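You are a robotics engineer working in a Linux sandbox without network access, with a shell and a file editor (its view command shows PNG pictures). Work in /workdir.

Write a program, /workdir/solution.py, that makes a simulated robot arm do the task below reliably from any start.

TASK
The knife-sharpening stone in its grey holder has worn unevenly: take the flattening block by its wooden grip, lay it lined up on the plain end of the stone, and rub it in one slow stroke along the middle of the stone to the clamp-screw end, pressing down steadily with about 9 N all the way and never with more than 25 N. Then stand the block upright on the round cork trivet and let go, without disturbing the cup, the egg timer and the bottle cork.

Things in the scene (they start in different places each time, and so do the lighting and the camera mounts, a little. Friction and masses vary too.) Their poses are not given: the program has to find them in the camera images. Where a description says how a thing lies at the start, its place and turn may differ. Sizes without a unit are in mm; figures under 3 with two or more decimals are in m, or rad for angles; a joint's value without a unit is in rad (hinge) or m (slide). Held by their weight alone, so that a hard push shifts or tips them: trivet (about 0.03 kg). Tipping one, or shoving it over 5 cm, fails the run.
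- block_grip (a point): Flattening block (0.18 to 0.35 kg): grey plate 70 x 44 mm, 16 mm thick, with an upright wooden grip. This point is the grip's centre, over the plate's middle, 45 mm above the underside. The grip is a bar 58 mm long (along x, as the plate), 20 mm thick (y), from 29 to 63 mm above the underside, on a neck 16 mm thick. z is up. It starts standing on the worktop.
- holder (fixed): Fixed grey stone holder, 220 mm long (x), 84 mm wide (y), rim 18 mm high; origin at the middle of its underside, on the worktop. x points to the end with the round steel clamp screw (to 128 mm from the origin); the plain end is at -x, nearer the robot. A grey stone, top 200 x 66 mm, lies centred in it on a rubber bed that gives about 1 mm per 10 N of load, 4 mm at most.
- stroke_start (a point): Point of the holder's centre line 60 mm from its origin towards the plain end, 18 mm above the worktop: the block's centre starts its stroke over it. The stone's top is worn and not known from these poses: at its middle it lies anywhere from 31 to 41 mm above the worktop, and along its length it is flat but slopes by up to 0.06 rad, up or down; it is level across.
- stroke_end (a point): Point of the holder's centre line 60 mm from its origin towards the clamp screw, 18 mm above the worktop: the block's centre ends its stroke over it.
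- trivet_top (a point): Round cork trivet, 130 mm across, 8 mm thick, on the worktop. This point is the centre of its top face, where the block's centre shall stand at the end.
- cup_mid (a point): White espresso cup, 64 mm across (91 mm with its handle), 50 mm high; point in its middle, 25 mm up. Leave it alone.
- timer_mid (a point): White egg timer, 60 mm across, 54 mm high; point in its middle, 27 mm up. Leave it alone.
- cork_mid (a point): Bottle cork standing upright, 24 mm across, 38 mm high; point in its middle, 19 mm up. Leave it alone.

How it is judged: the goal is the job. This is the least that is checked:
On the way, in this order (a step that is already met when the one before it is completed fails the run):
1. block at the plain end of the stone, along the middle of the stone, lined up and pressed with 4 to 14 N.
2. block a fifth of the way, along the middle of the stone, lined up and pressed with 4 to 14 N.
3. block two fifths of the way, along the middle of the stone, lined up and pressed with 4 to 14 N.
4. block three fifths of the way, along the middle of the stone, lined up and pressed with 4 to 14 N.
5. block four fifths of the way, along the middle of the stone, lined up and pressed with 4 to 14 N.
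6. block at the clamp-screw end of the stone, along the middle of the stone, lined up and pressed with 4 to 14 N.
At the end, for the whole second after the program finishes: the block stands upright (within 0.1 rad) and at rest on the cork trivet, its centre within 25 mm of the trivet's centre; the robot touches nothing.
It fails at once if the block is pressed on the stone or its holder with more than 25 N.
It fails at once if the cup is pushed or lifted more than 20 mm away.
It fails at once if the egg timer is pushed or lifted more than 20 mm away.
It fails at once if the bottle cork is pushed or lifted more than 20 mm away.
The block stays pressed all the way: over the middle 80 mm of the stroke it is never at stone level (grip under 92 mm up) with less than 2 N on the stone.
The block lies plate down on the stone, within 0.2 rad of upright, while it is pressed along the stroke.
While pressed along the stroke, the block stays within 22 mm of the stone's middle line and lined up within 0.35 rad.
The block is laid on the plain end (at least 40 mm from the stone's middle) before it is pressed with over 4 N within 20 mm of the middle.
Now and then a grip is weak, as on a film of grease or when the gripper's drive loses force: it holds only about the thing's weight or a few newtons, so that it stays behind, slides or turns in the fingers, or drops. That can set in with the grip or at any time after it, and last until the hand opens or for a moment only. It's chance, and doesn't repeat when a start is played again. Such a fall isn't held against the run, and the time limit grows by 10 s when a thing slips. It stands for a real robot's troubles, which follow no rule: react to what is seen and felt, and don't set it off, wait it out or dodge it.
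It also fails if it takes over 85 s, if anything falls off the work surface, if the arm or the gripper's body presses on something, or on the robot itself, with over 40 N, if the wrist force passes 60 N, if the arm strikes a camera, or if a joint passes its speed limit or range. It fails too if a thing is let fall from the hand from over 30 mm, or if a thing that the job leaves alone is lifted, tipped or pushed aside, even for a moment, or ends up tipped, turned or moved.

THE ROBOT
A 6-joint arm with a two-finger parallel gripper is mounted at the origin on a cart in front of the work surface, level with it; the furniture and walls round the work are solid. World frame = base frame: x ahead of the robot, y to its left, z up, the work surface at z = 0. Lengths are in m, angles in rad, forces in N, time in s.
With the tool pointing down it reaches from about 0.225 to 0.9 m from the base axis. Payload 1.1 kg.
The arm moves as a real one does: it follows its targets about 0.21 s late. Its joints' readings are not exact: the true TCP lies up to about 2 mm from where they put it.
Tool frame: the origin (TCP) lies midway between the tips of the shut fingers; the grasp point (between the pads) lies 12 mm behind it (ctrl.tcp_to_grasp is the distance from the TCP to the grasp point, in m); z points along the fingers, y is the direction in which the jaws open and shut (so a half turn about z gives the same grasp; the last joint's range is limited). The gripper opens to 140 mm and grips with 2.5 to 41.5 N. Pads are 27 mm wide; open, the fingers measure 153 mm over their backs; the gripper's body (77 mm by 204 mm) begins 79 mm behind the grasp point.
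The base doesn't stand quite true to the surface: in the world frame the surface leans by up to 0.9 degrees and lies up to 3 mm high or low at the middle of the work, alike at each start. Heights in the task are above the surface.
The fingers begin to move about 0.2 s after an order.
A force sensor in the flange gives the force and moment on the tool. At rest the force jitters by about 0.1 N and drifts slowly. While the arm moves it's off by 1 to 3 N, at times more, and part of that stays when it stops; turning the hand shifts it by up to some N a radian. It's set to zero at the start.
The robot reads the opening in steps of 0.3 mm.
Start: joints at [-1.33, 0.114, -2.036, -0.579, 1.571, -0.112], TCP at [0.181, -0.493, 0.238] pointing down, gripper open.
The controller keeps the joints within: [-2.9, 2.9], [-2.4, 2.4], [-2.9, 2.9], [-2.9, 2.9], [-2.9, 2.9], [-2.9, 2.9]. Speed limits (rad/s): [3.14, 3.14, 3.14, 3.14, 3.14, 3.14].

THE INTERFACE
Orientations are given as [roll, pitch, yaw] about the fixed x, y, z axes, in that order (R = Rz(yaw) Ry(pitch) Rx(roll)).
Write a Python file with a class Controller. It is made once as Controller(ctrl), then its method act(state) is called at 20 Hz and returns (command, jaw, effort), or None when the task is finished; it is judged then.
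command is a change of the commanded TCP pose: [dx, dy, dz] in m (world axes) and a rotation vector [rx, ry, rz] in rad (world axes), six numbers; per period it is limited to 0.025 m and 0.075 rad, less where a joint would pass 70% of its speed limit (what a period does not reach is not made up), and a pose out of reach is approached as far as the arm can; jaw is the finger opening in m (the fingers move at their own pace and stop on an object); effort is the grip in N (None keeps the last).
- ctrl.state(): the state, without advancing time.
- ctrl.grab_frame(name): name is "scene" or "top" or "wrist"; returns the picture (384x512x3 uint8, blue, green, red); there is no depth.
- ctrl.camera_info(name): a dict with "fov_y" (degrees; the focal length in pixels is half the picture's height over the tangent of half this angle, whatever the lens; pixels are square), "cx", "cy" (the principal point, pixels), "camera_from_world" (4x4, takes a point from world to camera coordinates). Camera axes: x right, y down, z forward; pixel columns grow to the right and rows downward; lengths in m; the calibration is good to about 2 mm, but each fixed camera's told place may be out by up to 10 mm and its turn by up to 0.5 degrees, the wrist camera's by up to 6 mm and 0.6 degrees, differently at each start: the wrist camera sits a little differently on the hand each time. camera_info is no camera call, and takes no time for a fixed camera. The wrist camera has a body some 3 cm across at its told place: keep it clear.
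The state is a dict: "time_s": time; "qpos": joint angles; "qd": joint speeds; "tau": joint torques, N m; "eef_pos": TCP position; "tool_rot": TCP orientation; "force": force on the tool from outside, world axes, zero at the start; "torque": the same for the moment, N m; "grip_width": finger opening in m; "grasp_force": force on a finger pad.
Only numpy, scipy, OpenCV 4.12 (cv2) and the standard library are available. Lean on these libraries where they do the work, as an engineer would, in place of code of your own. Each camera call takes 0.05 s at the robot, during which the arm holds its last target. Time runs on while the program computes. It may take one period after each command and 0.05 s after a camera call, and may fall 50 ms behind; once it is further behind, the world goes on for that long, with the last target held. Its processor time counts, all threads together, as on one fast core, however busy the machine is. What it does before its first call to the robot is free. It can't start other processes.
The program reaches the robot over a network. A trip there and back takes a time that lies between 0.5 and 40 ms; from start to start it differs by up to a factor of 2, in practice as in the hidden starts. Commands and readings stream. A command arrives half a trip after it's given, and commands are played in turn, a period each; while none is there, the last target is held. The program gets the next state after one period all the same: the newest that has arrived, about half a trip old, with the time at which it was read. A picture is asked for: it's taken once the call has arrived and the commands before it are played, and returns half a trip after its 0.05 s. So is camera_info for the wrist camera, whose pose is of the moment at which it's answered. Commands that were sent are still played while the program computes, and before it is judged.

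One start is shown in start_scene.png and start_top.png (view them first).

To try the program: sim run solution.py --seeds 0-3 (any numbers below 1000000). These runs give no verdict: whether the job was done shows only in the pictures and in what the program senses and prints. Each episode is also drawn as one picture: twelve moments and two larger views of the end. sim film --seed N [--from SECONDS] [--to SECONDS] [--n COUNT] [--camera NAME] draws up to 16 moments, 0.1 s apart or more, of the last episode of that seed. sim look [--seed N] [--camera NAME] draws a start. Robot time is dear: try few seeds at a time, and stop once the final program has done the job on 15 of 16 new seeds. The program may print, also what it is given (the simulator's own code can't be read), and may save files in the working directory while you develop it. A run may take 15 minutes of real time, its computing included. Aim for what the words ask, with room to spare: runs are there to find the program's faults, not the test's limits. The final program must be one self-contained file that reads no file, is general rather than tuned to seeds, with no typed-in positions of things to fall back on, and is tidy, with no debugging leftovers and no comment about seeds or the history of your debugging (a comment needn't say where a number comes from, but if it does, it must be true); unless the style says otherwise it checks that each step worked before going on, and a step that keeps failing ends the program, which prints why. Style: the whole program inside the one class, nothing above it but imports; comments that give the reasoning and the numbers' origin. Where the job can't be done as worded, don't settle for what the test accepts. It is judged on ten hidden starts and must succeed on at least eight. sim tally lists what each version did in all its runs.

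View /workdir/start_scene.png

View /workdir/start_top.png

```bash
cd /workdir; ls -la; sim --help; sim run --help; sim look --help; sim film --help; nproc; python3 -c "import cv2,scipy,numpy;print(cv2.__version__,scipy.__version__,numpy.__version__)"
```

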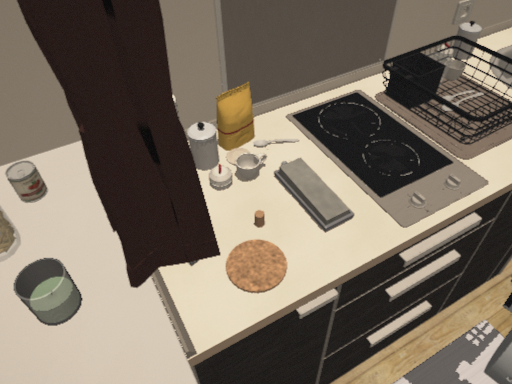

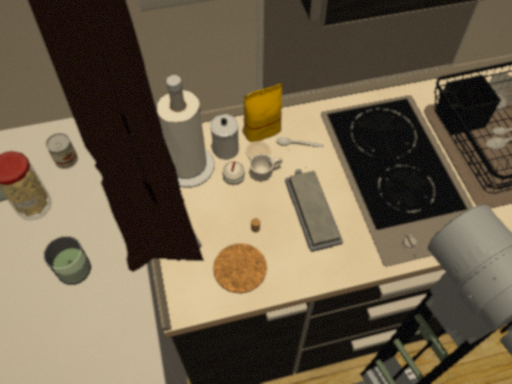

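```text
total 604
drwxr-xr-x  3 agent agent   4096 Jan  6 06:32 .
drwxr-xr-x 23 root  root    4096 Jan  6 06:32 ..
drwxr-xr-x  2 agent agent   4096 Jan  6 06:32 pics
-rw-r--r--  1 agent agent 298745 Jan  1  1970 start_scene.png
-rw-r--r--  1 agent agent 303738 Jan  1  1970 start_top.png
usage: sim [-h] {run,look,film,tally} ...

positional arguments:
  {run,look,film,tally}

options:
  -h, --help            show this help message and exit
usage: sim run [-h] [--seeds SEEDS] [--film] program

positional arguments:
  program

options:
  -h, --help     show this help message and exit
  --seeds SEEDS
  --film
usage: sim look [-h] [--seed SEED] [--camera CAMERA]

options:
  -h, --help       show this help message and exit
  --seed SEED
  --camera CAMERA
usage: sim film [-h] [--seed SEED] [--from START] [--to STOP] [--n N]
                [--camera CAMERA]

options:
  -h, --help       show this help message and exit
  --seed SEED
  --from START
  --to STOP
  --n N
  --camera CAMERA
4
4.12.0 1.16.1 2.3.5
```

```bash
cd /workdir; for s in 1 2 3 4 5 6; do for c in scene top; do sim look --seed $s --camera $c; done; done; sim look --seed 1 --camera wrist; ls pics
cat > probe.py <<'E'
import numpy as np, cv2
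class Controller:
    def __init__(s,ctrl):
        s.c=ctrl
        np.set_printoptions(precision=4,suppress=True)
        print(ctrl.state(), ctrl.tcp_to_grasp, [a for a in dir(ctrl) if a[0]!='_'])
        for n in ['scene','top','wrist']:
            i=ctrl.camera_info(n); print(n,i); print(np.linalg.inv(np.array(i['camera_from_world'])))
    def act(s,st): return None
E
sim run probe.py --seeds 0
```

```text
picture: /workdir/pics/look_1.png
picture: /workdir/pics/look_2.png
picture: /workdir/pics/look_3.png
picture: /workdir/pics/look_4.png
picture: /workdir/pics/look_5.png
picture: /workdir/pics/look_6.png
picture: /workdir/pics/look_7.png
picture: /workdir/pics/look_8.png
picture: /workdir/pics/look_9.png
picture: /workdir/pics/look_10.png
picture: /workdir/pics/look_11.png
picture: /workdir/pics/look_12.png
picture: /workdir/pics/look_13.png
look_1.png
look_10.png
look_11.png
look_12.png
look_13.png
look_2.png
look_3.png
look_4.png
look_5.png
look_6.png
look_7.png
look_8.png
look_9.png
seed 0: ran (1.32 s)
  peaks (forces smoothed over 0.04 s; joint_speed as a share of its limit): {'wrist_N': 0.03, 'joint_speed': 0.0}
  printed:
    {'time_s': 0.0, 'qpos': array([-1.33  ,  0.1138, -2.037 , -0.5778,  1.5708, -0.112 ]), 'qd': array([ 0.0004, -0.0004, -0.0005,  0.0001, -0.0006,  0.0002]), 'tau': array([  0.0378, -14.7635,  10.1902,  -2.1557,  -0.0061,   0.0077]), 'eef_pos': array([ 0.1812, -0.4919,  0.2377]), 'tool_rot': array([-3.1413,  0.0022, -1.218 ]), 'force': array([0., 0., 0.]), 'torque': array([-0.0001, -0.0008,  0.0005]), 'grasp_force': 0.0, 'grip_width': 0.139608} 0.0115 ['MotionError', 'camera_info', 'grab_frame', 'state', 'tcp_to_grasp']
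    scene {'fov_y': 50.77375333119437, 'cx': 258.0321265086043, 'cy': 181.22458055805842, 'camera_from_world': array([[-0.516 , -0.8564, -0.0151,  0.3645],
           [-0.6104,  0.38  , -0.695 ,  0.3894],
           [ 0.6009, -0.3495, -0.7188,  0.625 ],
           [ 0.    ,  0.    ,  0.    ,  1.    ]])}
    [[-0.516  -0.6104  0.6009  0.0502]
     [-0.8564  0.38   -0.3495  0.3826]
     [-0.0151 -0.695  -0.7188  0.7254]
     [ 0.      0.      0.      1.    ]]
    top {'fov_y': 39.61631775111461, 'cx': 263.1378202482258, 'cy': 189.71795091722294, 'camera_from_world': array([[-0.262 , -0.965 ,  0.0122,  0.252 ],
           [-0.8137,  0.2141, -0.5404,  0.5381],
           [ 0.5189, -0.1516, -0.8413,  1.0444],
           [ 0.    ,  0.    ,  0.    ,  1.    ]])}
    [[-0.262  -0.8137  0.5189 -0.038 ]
     [-0.965   0.2141 -0.1516  0.2863]
     [ 0.0122 -0.5404 -0.8413  1.1664]
     [ 0.      0.      0.      1.    ]]
    wrist {'fov_y': 55.95750377753552, 'cx': 252.05299567965724, 'cy': 189.2968872244506, 'camera_from_world': array([[-0.9382, -0.3461, -0.0015, -0.0152],
           [-0.3355,  0.9083,  0.2497,  0.4746],
           [-0.0851,  0.2348, -0.9683,  0.5461],
           [ 0.    ,  0.    ,  0.    ,  1.    ]])}
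    [[-0.9382 -0.3355 -0.0851  0.1914]
     [-0.3461  0.9083  0.2348 -0.5646]
     [-0.0015  0.2497 -0.9683  0.4102]
     [ 0.      0.      0.      1.    ]]
1 run
```

```bash
cd /workdir; python3 -c "
import cv2,numpy as np
im=[cv2.imread(f'pics/look_{i}.png') for i in range(1,14)]
print([i.shape for i in im])
im=[cv2.resize(i,(512,384)) for i in im]
cv2.imwrite('m.png',np.vstack([np.hstack(im[i:i+4]) for i in (0,4,8)]))
"
```

View /workdir/m.png

View /workdir/pics/look_13.png

```text
[(384, 512, 3), (384, 512, 3), (384, 512, 3), (384, 512, 3), (384, 512, 3), (384, 512, 3), (384, 512, 3), (384, 512, 3), (384, 512, 3), (384, 512, 3), (384, 512, 3), (384, 512, 3), (384, 512, 3)]
```

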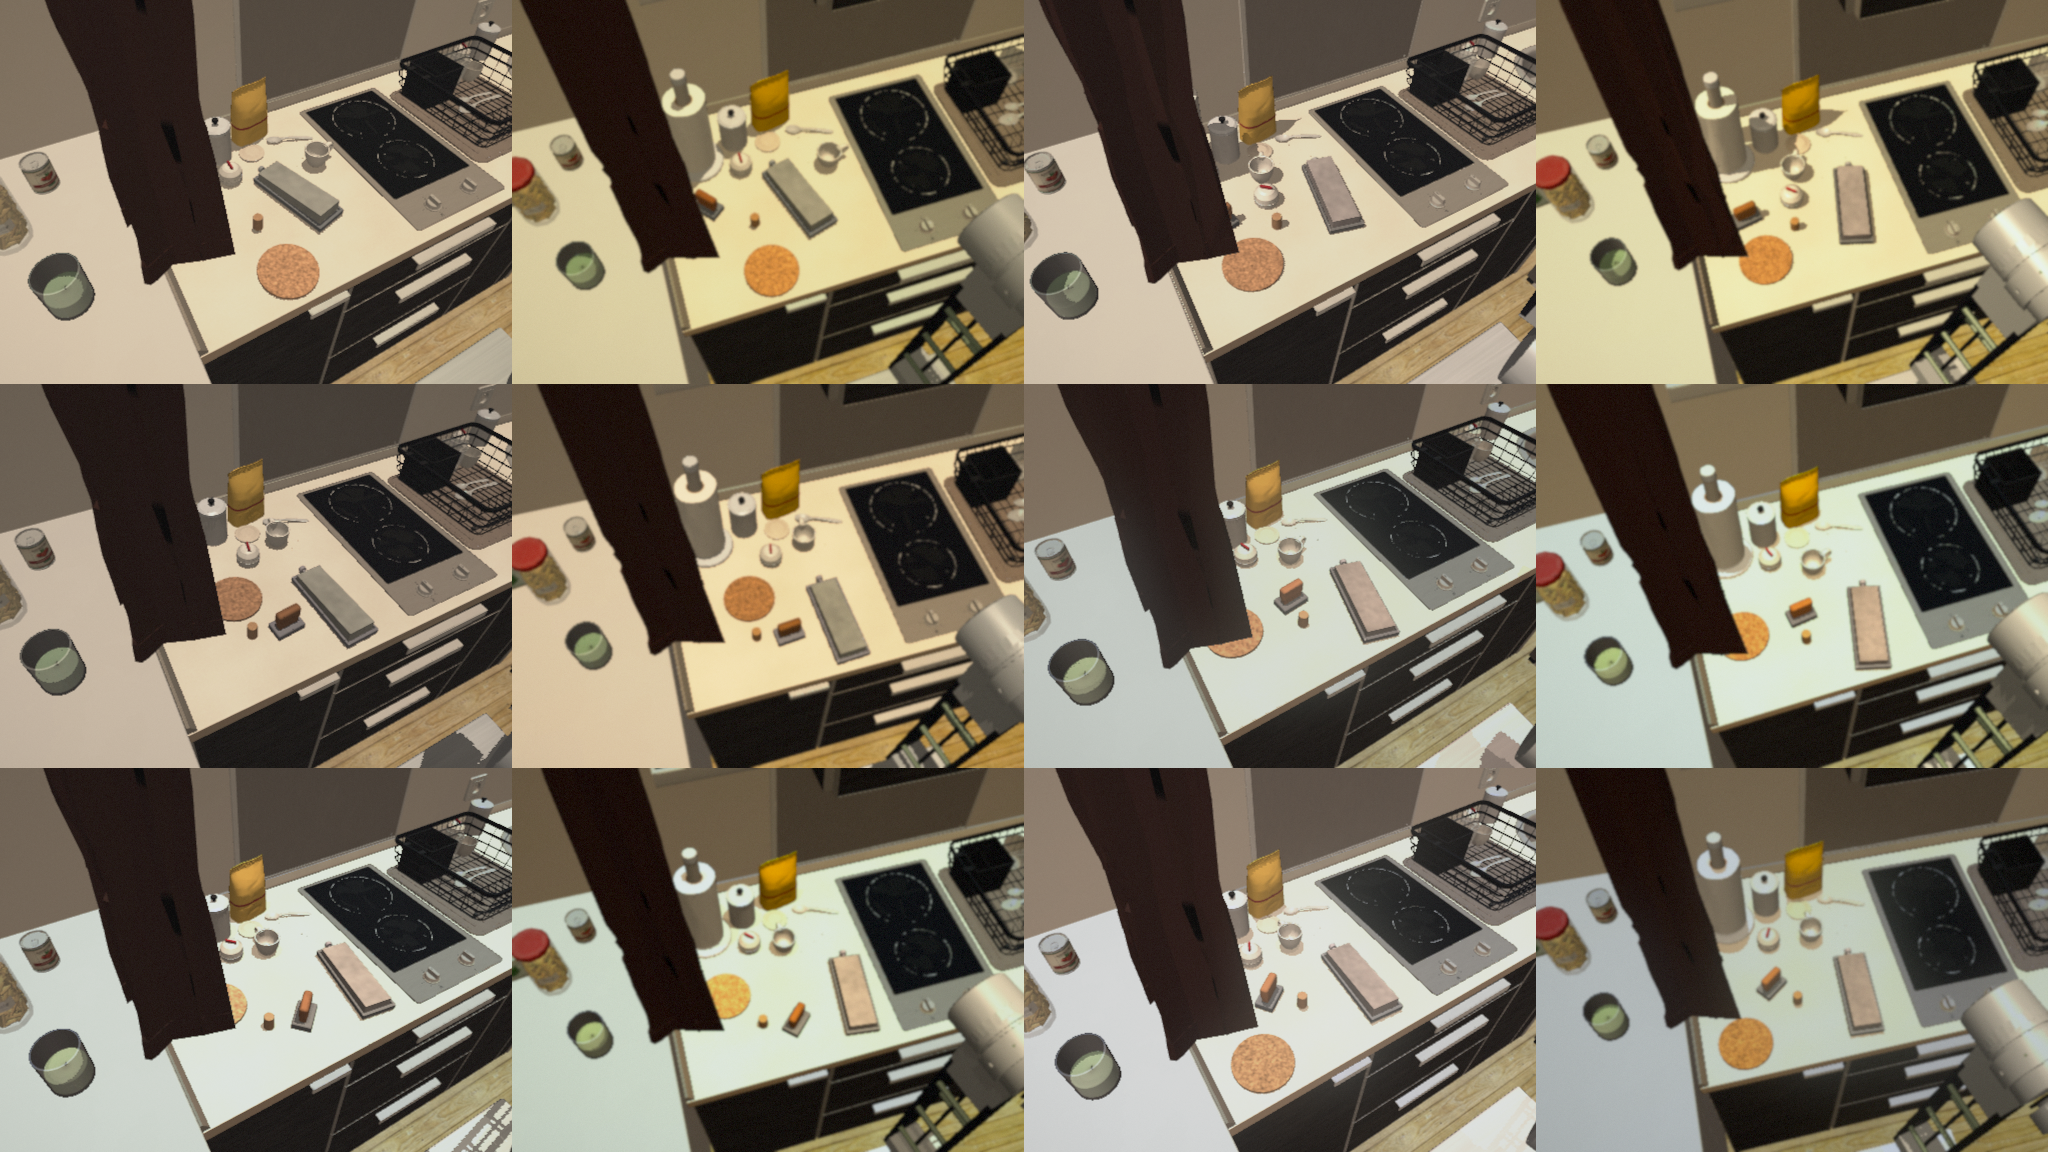

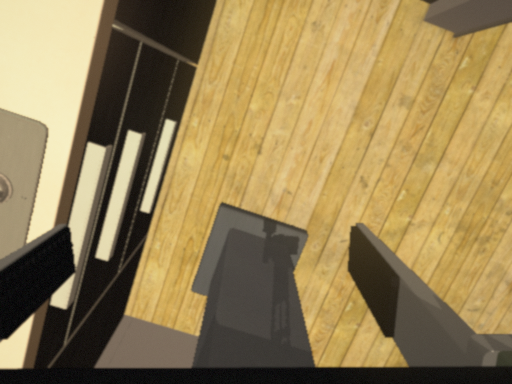

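```bash
cd /workdir; cat > probe.py <<'E'
import numpy as np, cv2, pickle
class Controller:
    def __init__(s,ctrl):
        d={n:(ctrl.camera_info(n),ctrl.grab_frame(n)) for n in ['scene','top']}
        pickle.dump(d,open('fixed.pk','wb'))
    def act(s,st): return None
E
sim run probe.py --seeds 3; cat > r.py <<'E'
import numpy as np, cv2, pickle
d=pickle.load(open('fixed.pk','rb'))
out=[]
def P(i):
    f=192/np.tan(np.radians(i['fov_y'])/2)
    return np.array([[f,0,i['cx']],[0,f,i['cy']],[0,0,1]])@np.array(i['camera_from_world'])[:3]
for n,(i,im) in d.items():
    H=P(i)[:,[0,1,3]]@np.array([[0,-.001,1.0],[-.001,0,.5],[0,0,1]])
    o=cv2.warpPerspective(im,H,(1000,900),flags=cv2.WARP_INVERSE_MAP|1)
    for k in range(0,1000,100):
        cv2.line(o,(k,0),(k,900),(255,0,0));cv2.line(o,(0,k),(1000,k),(255,0,0))
        cv2.putText(o,'%.1f'%(.5-k/1000),(k,15),0,.5,(0,0,255));cv2.putText(o,'%.1f'%(1-k/1000),(0,k),0,.5,(0,0,255))
    out.append(o)
cv2.imwrite('m.png',np.hstack(out))
for a,b in [((225,249),(212,258)),((140,276),(137,270)),((178,74+1),(178,74))]:
    X=cv2.triangulatePoints(P(d['scene'][0]),P(d['top'][0]),np.array(a,float),np.array(b,float));X=X/X[3];print(X.ravel(), [ (lambda p:p[:2]/p[2])(P(d[n][0])@X).ravel() for n in d])
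E
python3 r.py
```

View /workdir/m.png

```text
seed 3: ran (1.47 s)
  peaks (forces smoothed over 0.04 s; joint_speed as a share of its limit): {'wrist_N': 0.03, 'joint_speed': 0.0}
1 run
[0.46733271 0.23893294 0.09702732 1.        ] [array([226.16657296, 249.67826109]), array([211.48618789, 257.58678472])]
[0.47222513 0.40010398 0.11402111 1.        ] [array([139.17241181, 275.71648194]), array([137.36909541, 270.17096983])]
[0.87074808 0.20446361 0.24963369 1.        ] [array([166.13717006,  70.76600005]), array([184.27525379,  76.76305523])]
```

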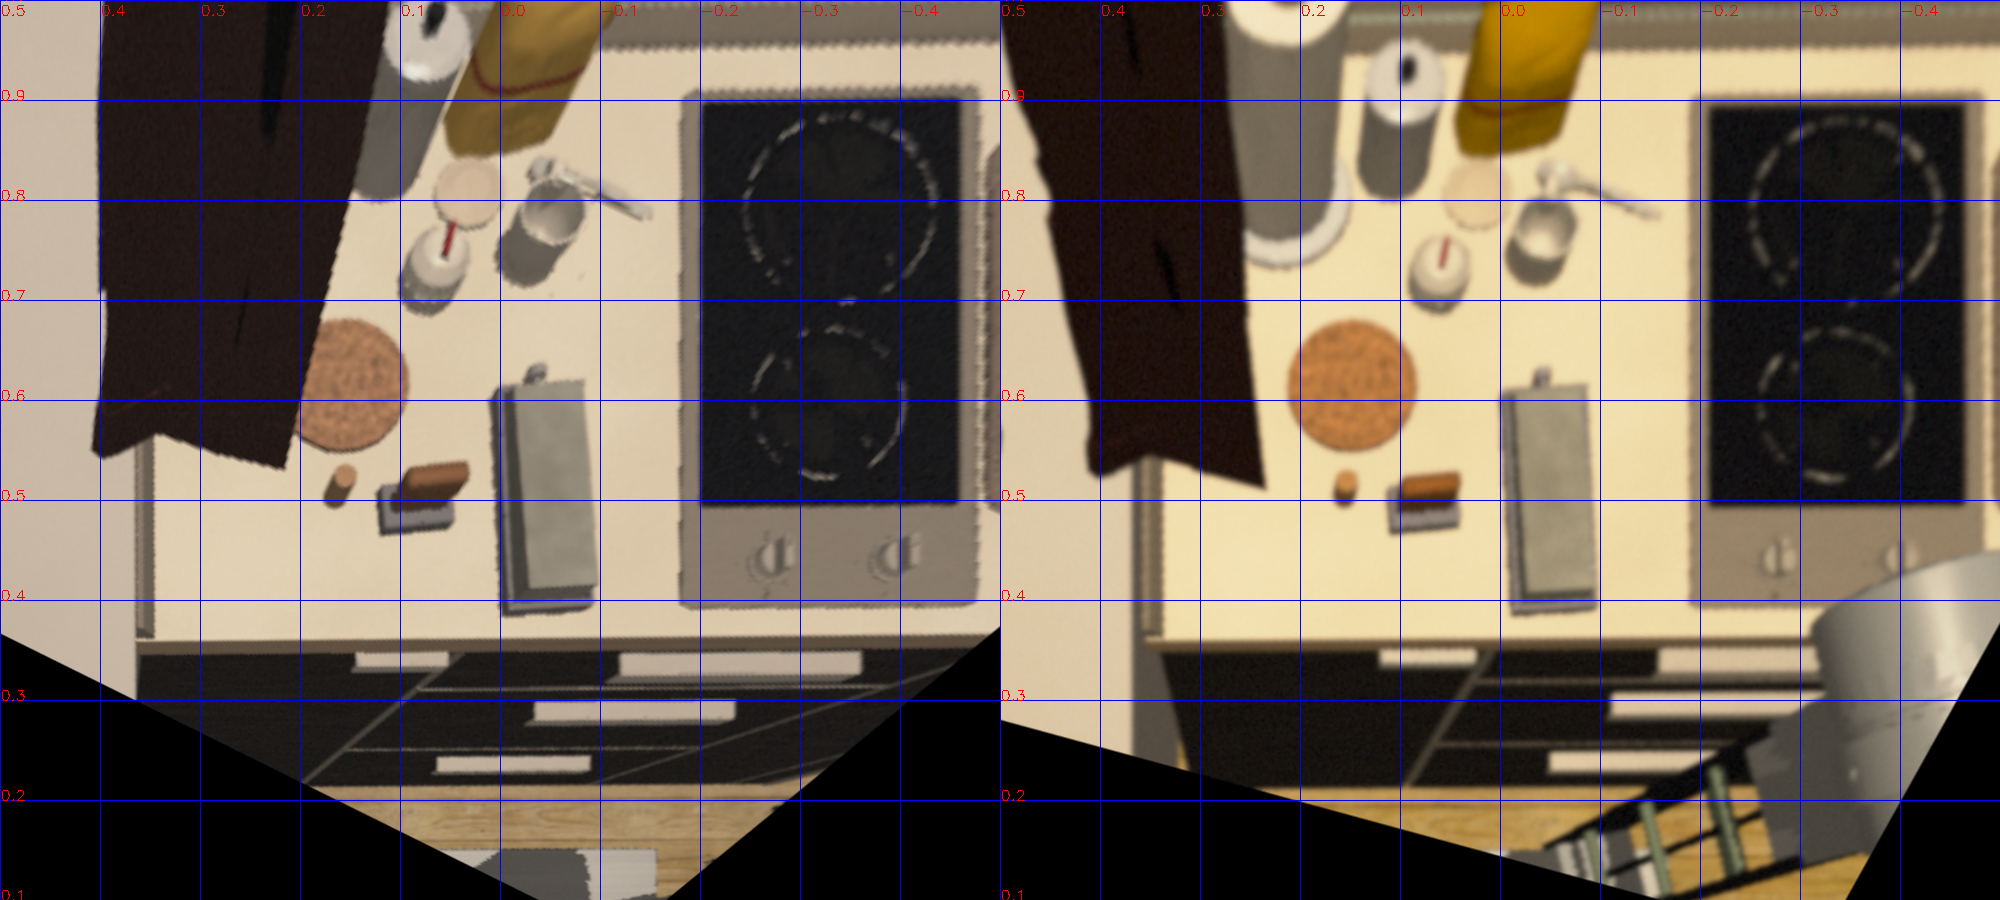

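```bash
cd /workdir; mkdir -p d; cat > probe.py <<'E'
import numpy as np, cv2, pickle, time
from scipy.spatial.transform import Rotation as Ro
class Controller:
    def __init__(s,ctrl):
        s.c=ctrl; s.st=ctrl.state(); s.p=np.array(s.st['eef_pos']); s.R=Ro.from_euler('xyz',s.st['tool_rot']); s.g=s.run(); s.log=[]; s.views=[]
    def act(s,st):
        s.st=st; s.log.append((st,s.p.copy())); return next(s.g,None)
    def move(s,p,R,v=.25,w=.9):
        p0,R0=s.p.copy(),s.R; d=np.array(p)-p0; r=(R*R0.inv()).as_rotvec()
        n=int(max(np.linalg.norm(d)/v,np.linalg.norm(r)/w,.3)*1.5/.05)+1; a0=0
        for k in range(1,n+1):
            u=k/n; a=u*u*(3-2*u); s.p=p0+a*d
            yield np.r_[d*(a-a0),r*(a-a0)],.14,None; a0=a
        s.R=R
        for k in range(10): yield np.zeros(6),.14,None
    def run(s):
        D=lambda y,t=0:Ro.from_euler('z',y)*Ro.from_euler('y',t)*Ro.from_euler('x',np.pi)
        for n in ['scene','top']: s.views.append((n,s.c.camera_info(n),s.c.grab_frame(n),s.st))
        for p,R in [((.45,-.05,.25),D(0,-.1)),((.5,.05,.25),D(0,-.2)),((.55,.0,.25),D(-1.57,.5)),((.5,-.0,.25),D(0,0)),((.5,-.05,.25),D(1.2,-.5)),((.5,-.05,.3),D(1.2,-1.1))]:
            yield from s.move(p,R)
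            s.views.append(('wrist',s.c.camera_info('wrist'),s.c.grab_frame('wrist'),s.st)); print(np.round(s.st['eef_pos']-s.p,4),np.round(s.st['qpos'],2),np.round(s.st['force'],2))
        pickle.dump((s.views,s.log),open('d/p.pk','wb'))
        cv2.imwrite('m.png',np.vstack([np.hstack([v[2] for v in s.views[i:i+4]]) for i in (0,4)]))
E
sim run probe.py --seeds 0; ls -t pics|head -3
```

View /workdir/m.png

```text
seed 0: ran (17.75 s)
  peaks (forces smoothed over 0.04 s; joint_speed as a share of its limit): {'wrist_N': 0.68, 'joint_speed': 0.34}
  printed:
    [ 0.     -0.001   0.0007] [-0.26 -0.1  -2.26 -0.69  1.6  -0.25] [-6.18 -2.83 -1.03]
    [ 0.     -0.0013  0.001 ] [-0.02  0.   -2.23 -0.86  1.57 -0.02] [-6.27 -3.04 -1.04]
    [ 0.0002 -0.0006  0.0008] [-0.31  0.18 -1.92 -0.37  2.04  1.22] [ 1.43 -0.59  2.5 ]
    [ 0.0003 -0.0008  0.0007] [-0.12  0.04 -2.08 -0.55  1.57 -0.12] [-5.1  -2.66 -0.15]
    [ 0.0001 -0.0005  0.0008] [-0.45  0.04 -2.15 -0.58  2.07 -1.66] [-5.24 -7.82 -2.67]
    [ 0.0001 -0.0006  0.0007] [-0.64  0.07 -2.07 -0.08  2.6  -2.12] [-4.77 -5.95 -4.15]
seed 0 drawn, picture: /workdir/pics/film_3_0.png
1 run
film_3_0.png
look_13.png
look_12.png
```

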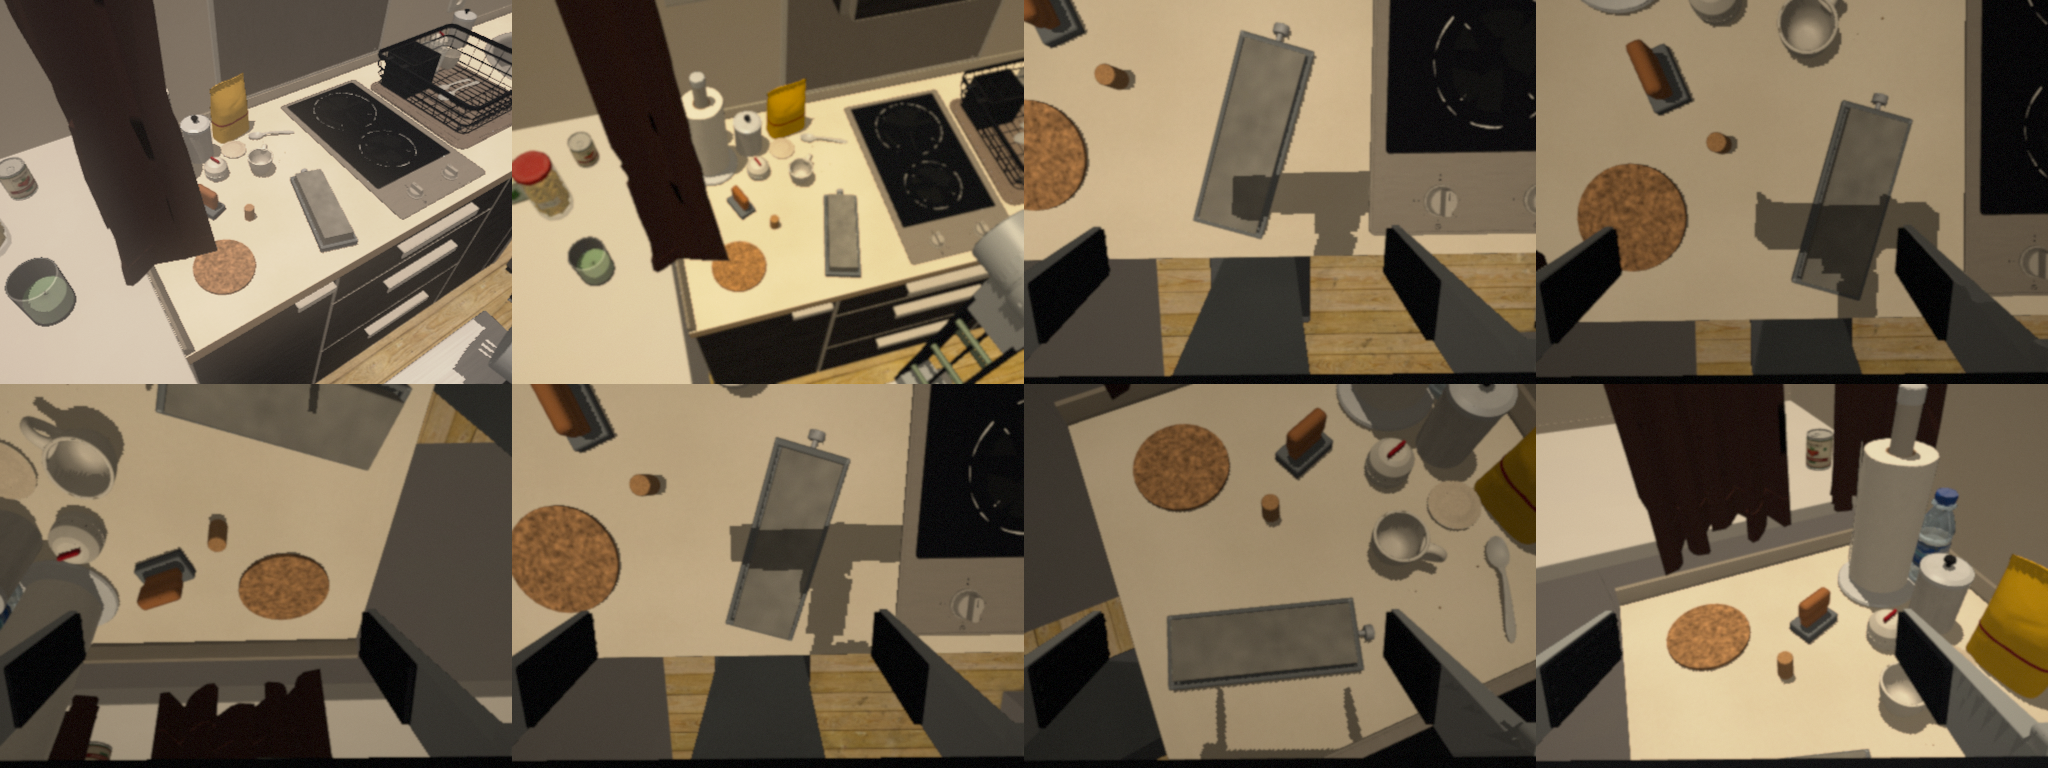

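View /workdir/pics/film_3_0.png

```bash
cd /workdir; cat > r.py <<'E'
import numpy as np, cv2, pickle
V,log=pickle.load(open('d/p.pk','rb'))
np.set_printoptions(precision=3,suppress=True)
def P(i):
    f=192/np.tan(np.radians(i['fov_y'])/2)
    return np.array([[f,0,i['cx']],[0,f,i['cy']],[0,0,1]])@np.array(i['camera_from_world'])[:3]
def tri(obs):
    A=[]
    for k,(u,v) in obs.items():
        p=P(V[k][1]);A+= [u*p[2]-p[0],v*p[2]-p[1]]
    X=np.linalg.svd(np.array(A))[2][-1];X/=X[3]
    print(X[:3],[(lambda p:p[:2]/p[2])(P(V[k][1])@X)-o for k,o in obs.items()])
tri({0:(215,250),1:(216,260)})
tri({0:(129,285),1:(144,270)})
tri({4:(319,286),7:(137,188)})
tri({4:(165,302),7:(253,142)})
tri({1:(186,77),7:(378,3)})
tri({1:(190,103),7:(365,70)})
out=[]
for n,i,im,st in V[2:]:
    H=P(i)[:,[0,1,3]]@np.array([[0,-.001,.9],[-.001,0,.4],[0,0,1]])
    o=cv2.warpPerspective(im,H,(600,600),flags=cv2.WARP_INVERSE_MAP|1)
    for k in range(0,600,100):
        cv2.line(o,(k,0),(k,900),(255,0,0));cv2.line(o,(0,k),(1000,k),(255,0,0))
        cv2.putText(o,'%.1f'%(.4-k/1000),(k,15),0,.5,(0,0,255));cv2.putText(o,'%.1f'%(.9-k/1000),(0,k),0,.5,(0,0,255))
    out.append(o)
cv2.imwrite('m.png',np.vstack([np.hstack(out[:3]),np.hstack(out[3:])]))
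for st,p in log[::3][:60]: print(round(st['time_s'],2),p,st['eef_pos'],st['force'],st['torque'])
E
python3 r.py; python3 -c "import matplotlib"
```

View /workdir/m.png

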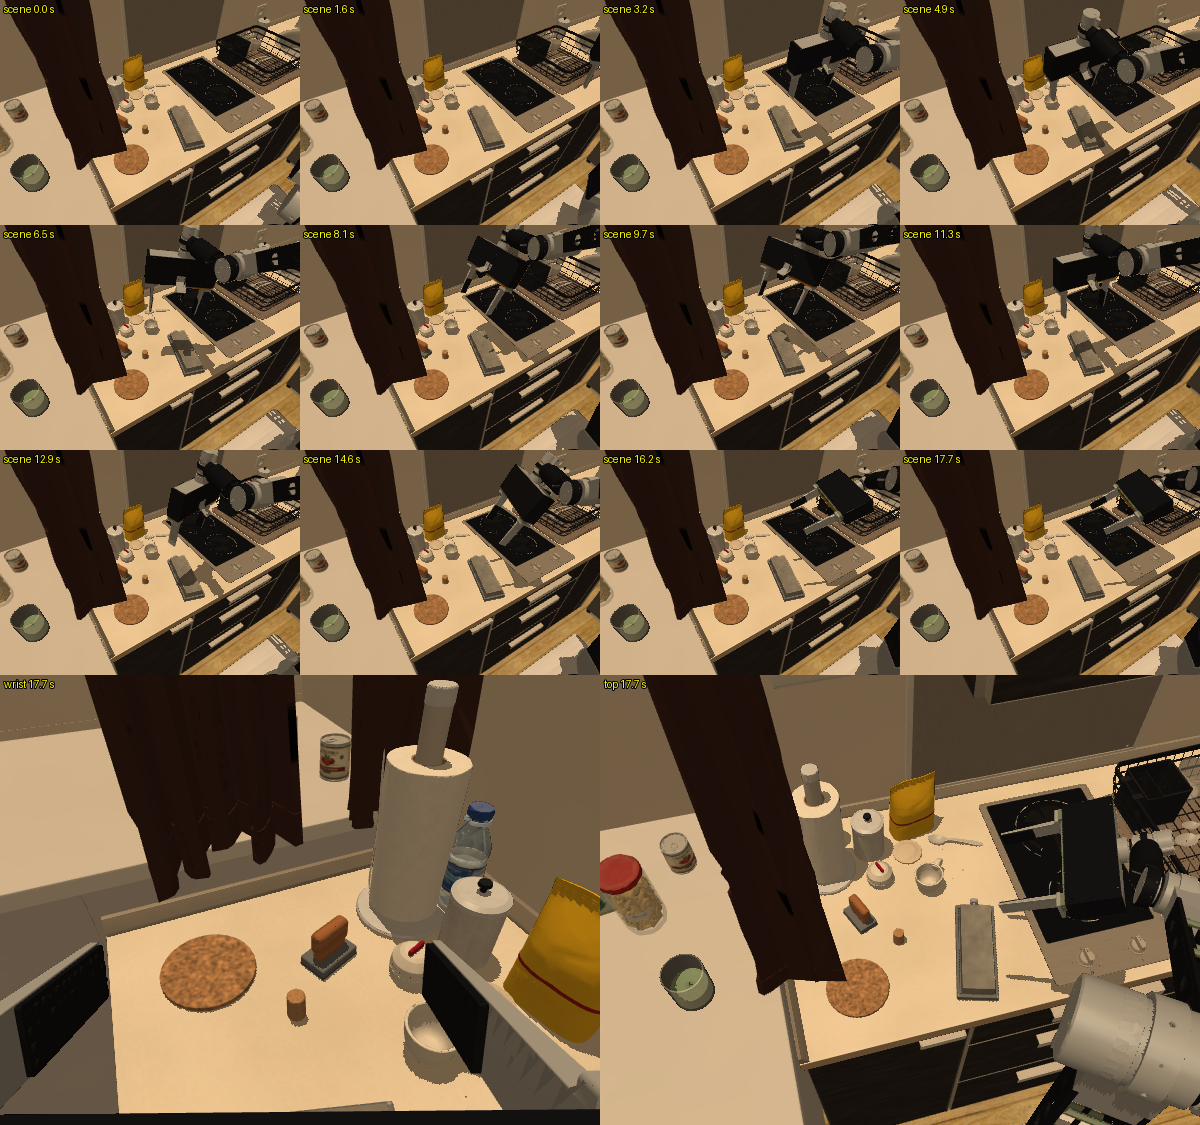

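```text
[0.467 0.24  0.101] [array([-2.236, -0.89 ]), array([0.96 , 0.671])]
[0.504 0.4   0.063] [array([-1.184, -0.099]), array([0.556, 0.152])]
[0.461 0.197 0.151] [array([ 1.176, -1.593]), array([ 0.638, -1.62 ])]
[0.643 0.267 0.13 ] [array([ 1.311, -1.011]), array([ 0.905, -1.118])]
[0.795 0.222 0.327] [array([-0.352,  2.25 ]), array([ 6.559, -4.211])]
[0.796 0.222 0.244] [array([-0.104,  2.03 ]), array([ 5.637, -3.936])]
0.0 [ 0.181 -0.492  0.238] [ 0.181 -0.492  0.238] [0. 0. 0.] [-0.    -0.001  0.   ]
0.3 [ 0.183 -0.489  0.238] [ 0.181 -0.492  0.238] [-0.194 -0.143 -0.055] [-0.007 -0.003  0.005]
0.45 [ 0.188 -0.481  0.238] [ 0.182 -0.491  0.238] [-0.154 -0.452  0.134] [-0.025  0.024 -0.   ]
0.6 [ 0.196 -0.467  0.238] [ 0.186 -0.485  0.239] [-0.924 -0.726 -0.205] [-0.03   0.019 -0.008]
0.75 [ 0.207 -0.45   0.239] [ 0.193 -0.474  0.239] [-1.662 -0.82   0.547] [-0.     0.036  0.003]
0.9 [ 0.22  -0.429  0.239] [ 0.202 -0.458  0.24 ] [-1.296 -0.685 -0.378] [ 0.     0.038 -0.011]
1.05 [ 0.235 -0.404  0.24 ] [ 0.214 -0.439  0.24 ] [-1.241 -0.253 -0.199] [-0.008  0.047  0.001]
1.2 [ 0.251 -0.377  0.241] [ 0.228 -0.416  0.241] [-0.562  0.678 -0.772] [-0.013  0.058 -0.005]
1.35 [ 0.269 -0.348  0.242] [ 0.244 -0.391  0.242] [-2.361  0.39  -1.605] [-0.001  0.085 -0.003]
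1.5 [ 0.287 -0.318  0.243] [ 0.261 -0.363  0.242] [-2.109  0.926 -0.361] [0.007 0.097 0.015]
1.65 [ 0.306 -0.287  0.243] [ 0.279 -0.333  0.243] [-2.351  0.748  0.403] [0.013 0.112 0.005]
1.8 [ 0.325 -0.255  0.244] [ 0.298 -0.302  0.244] [-3.837 -0.118 -0.673] [-0.011  0.142  0.014]
1.95 [ 0.344 -0.224  0.245] [ 0.317 -0.271  0.245] [-2.096 -0.422 -0.976] [0.006 0.155 0.007]
2.1 [ 0.363 -0.194  0.246] [ 0.336 -0.24   0.246] [-4.357 -0.87   0.366] [-0.016  0.192  0.02 ]
2.25 [ 0.38  -0.165  0.247] [ 0.354 -0.209  0.247] [-4.131 -1.084  0.446] [-0.018  0.21   0.015]
2.4 [ 0.397 -0.138  0.248] [ 0.372 -0.18   0.248] [-4.665 -1.243 -1.186] [-0.026  0.204  0.025]
2.55 [ 0.412 -0.113  0.248] [ 0.388 -0.151  0.248] [-5.107 -1.637 -0.676] [-0.033  0.228  0.014]
2.7 [ 0.424 -0.092  0.249] [ 0.404 -0.126  0.248] [-5.358 -0.949 -1.58 ] [-0.047  0.229  0.022]
2.85 [ 0.435 -0.074  0.249] [ 0.417 -0.103  0.249] [-5.323 -2.999 -0.076] [-0.062  0.252  0.041]
3.0 [ 0.443 -0.061  0.25 ] [ 0.429 -0.083  0.25 ] [-6.119 -3.77  -0.338] [-0.059  0.253  0.039]
3.15 [ 0.448 -0.053  0.25 ] [ 0.438 -0.068  0.25 ] [-5.519 -2.291 -1.227] [-0.064  0.261  0.041]
3.3 [ 0.45 -0.05  0.25] [ 0.445 -0.058  0.25 ] [-5.919 -2.722 -1.167] [-0.07   0.275  0.048]
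3.45 [ 0.45 -0.05  0.25] [ 0.449 -0.053  0.251] [-6.301 -2.565 -0.318] [-0.078  0.271  0.042]
3.6 [ 0.45 -0.05  0.25] [ 0.45  -0.051  0.251] [-6.541 -2.553 -1.07 ] [-0.087  0.29   0.037]
3.75 [ 0.45 -0.05  0.25] [ 0.45  -0.051  0.251] [-6.079 -2.687 -1.357] [-0.091  0.295  0.05 ]
4.01 [ 0.453 -0.044  0.25 ] [ 0.45  -0.051  0.251] [-6.125 -2.583 -0.939] [-0.081  0.277  0.044]
4.16 [ 0.465 -0.021  0.25 ] [ 0.452 -0.047  0.251] [-6.191 -4.504 -0.863] [-0.123  0.303  0.032]
4.31 [0.48  0.011 0.25 ] [ 0.461 -0.031  0.251] [-6.136 -3.276 -1.39 ] [-0.13   0.309  0.019]
4.46 [0.494 0.038 0.25 ] [ 0.474 -0.005  0.251] [-5.113 -2.348 -1.28 ] [-0.087  0.301  0.032]
4.61 [0.5  0.05 0.25] [0.488 0.024 0.251] [-5.823 -1.962 -0.912] [-0.052  0.328  0.048]
4.76 [0.5  0.05 0.25] [0.496 0.042 0.25 ] [-5.688 -2.772 -1.398] [-0.044  0.306  0.032]
4.91 [0.5  0.05 0.25] [0.499 0.048 0.251] [-5.477 -2.747 -1.384] [-0.076  0.338  0.029]
5.06 [0.5  0.05 0.25] [0.5   0.049 0.251] [-5.939 -2.887 -1.501] [-0.079  0.343  0.025]
5.32 [0.5  0.05 0.25] [0.5   0.049 0.251] [-6.208 -3.054 -1.215] [-0.102  0.354  0.022]
5.47 [0.501 0.049 0.25 ] [0.501 0.049 0.251] [-6.181 -2.862 -0.93 ] [-0.095  0.35   0.024]
5.62 [0.503 0.047 0.25 ] [0.501 0.049 0.251] [-6.441 -2.27  -0.785] [-0.085  0.348  0.045]
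5.77 [0.505 0.045 0.25 ] [0.502 0.048 0.251] [-5.757 -2.276 -1.012] [-0.06   0.335  0.047]
5.92 [0.508 0.042 0.25 ] [0.504 0.046 0.251] [-5.262 -2.305 -0.463] [-0.082  0.31   0.03 ]
6.07 [0.511 0.039 0.25 ] [0.507 0.043 0.251] [-5.337 -0.707 -0.175] [-0.059  0.272  0.048]
6.22 [0.514 0.036 0.25 ] [0.51  0.04  0.251] [-5.315 -2.253 -0.011] [-0.078  0.232  0.041]
6.37 [0.518 0.032 0.25 ] [0.513 0.037 0.251] [-5.033 -0.988 -0.165] [-0.073  0.19   0.042]
6.52 [0.522 0.028 0.25 ] [0.516 0.034 0.251] [-5.147 -0.949 -0.311] [-0.08   0.167  0.039]
6.67 [0.526 0.024 0.25 ] [0.52  0.03  0.251] [-2.843 -0.076  0.412] [-0.086  0.121  0.042]
6.82 [0.53 0.02 0.25] [0.524 0.026 0.251] [-2.73  -0.109  0.528] [-0.116  0.093  0.036]
6.97 [0.533 0.017 0.25 ] [0.528 0.022 0.251] [-2.576  0.239  1.245] [-0.134  0.056  0.031]
7.12 [0.537 0.013 0.25 ] [0.532 0.018 0.251] [-1.869  0.991  2.014] [-0.169  0.017  0.022]
7.27 [0.54 0.01 0.25] [0.536 0.014 0.251] [-1.62   1.075  1.714] [-0.176 -0.012  0.022]
7.42 [0.543 0.007 0.25 ] [0.539 0.011 0.251] [-1.304  0.299  1.917] [-0.245 -0.026  0.002]
7.57 [0.546 0.004 0.25 ] [0.542 0.008 0.251] [0.372 0.267 1.619] [-0.263 -0.035  0.003]
7.72 [0.548 0.002 0.25 ] [0.545 0.005 0.251] [0.809 0.222 1.791] [-0.286 -0.045 -0.016]
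7.87 [0.549 0.001 0.25 ] [0.547 0.002 0.251] [ 1.222 -0.258  2.566] [-0.297 -0.063 -0.018]
8.02 [0.55 0.   0.25] [0.549 0.001 0.251] [ 1.168 -0.849  2.318] [-0.309 -0.071 -0.023]
8.17 [0.55 0.   0.25] [ 0.55  -0.     0.251] [ 0.991 -0.661  2.285] [-0.336 -0.057 -0.023]
8.32 [0.55 0.   0.25] [ 0.55  -0.001  0.251] [ 1.266 -0.565  2.572] [-0.329 -0.056 -0.036]
8.47 [0.55 0.   0.25] [ 0.55  -0.001  0.251] [ 1.097 -0.786  2.593] [-0.328 -0.064 -0.022]
8.72 [0.55 0.   0.25] [ 0.55  -0.001  0.251] [ 1.362 -0.805  2.535] [-0.338 -0.056 -0.021]
8.87 [0.549 0.    0.25 ] [ 0.55  -0.001  0.251] [ 1.197 -0.639  2.167] [-0.332 -0.066 -0.024]
9.02 [0.548 0.    0.25 ] [ 0.55  -0.001  0.251] [ 1.102 -0.922  2.426] [-0.347 -0.054 -0.017]
9.17 [0.546 0.    0.25 ] [ 0.549 -0.002  0.25 ] [ 1.667 -0.619  2.232] [-0.33  -0.066 -0.036]
9.32 [0.543 0.    0.25 ] [ 0.547 -0.001  0.25 ] [ 1.433 -0.389  1.968] [-0.307 -0.076 -0.027]
Traceback (most recent call last):
  File "<string>", line 1, in <module>
    import matplotlib
ModuleNotFoundError: No module named 'matplotlib'
```

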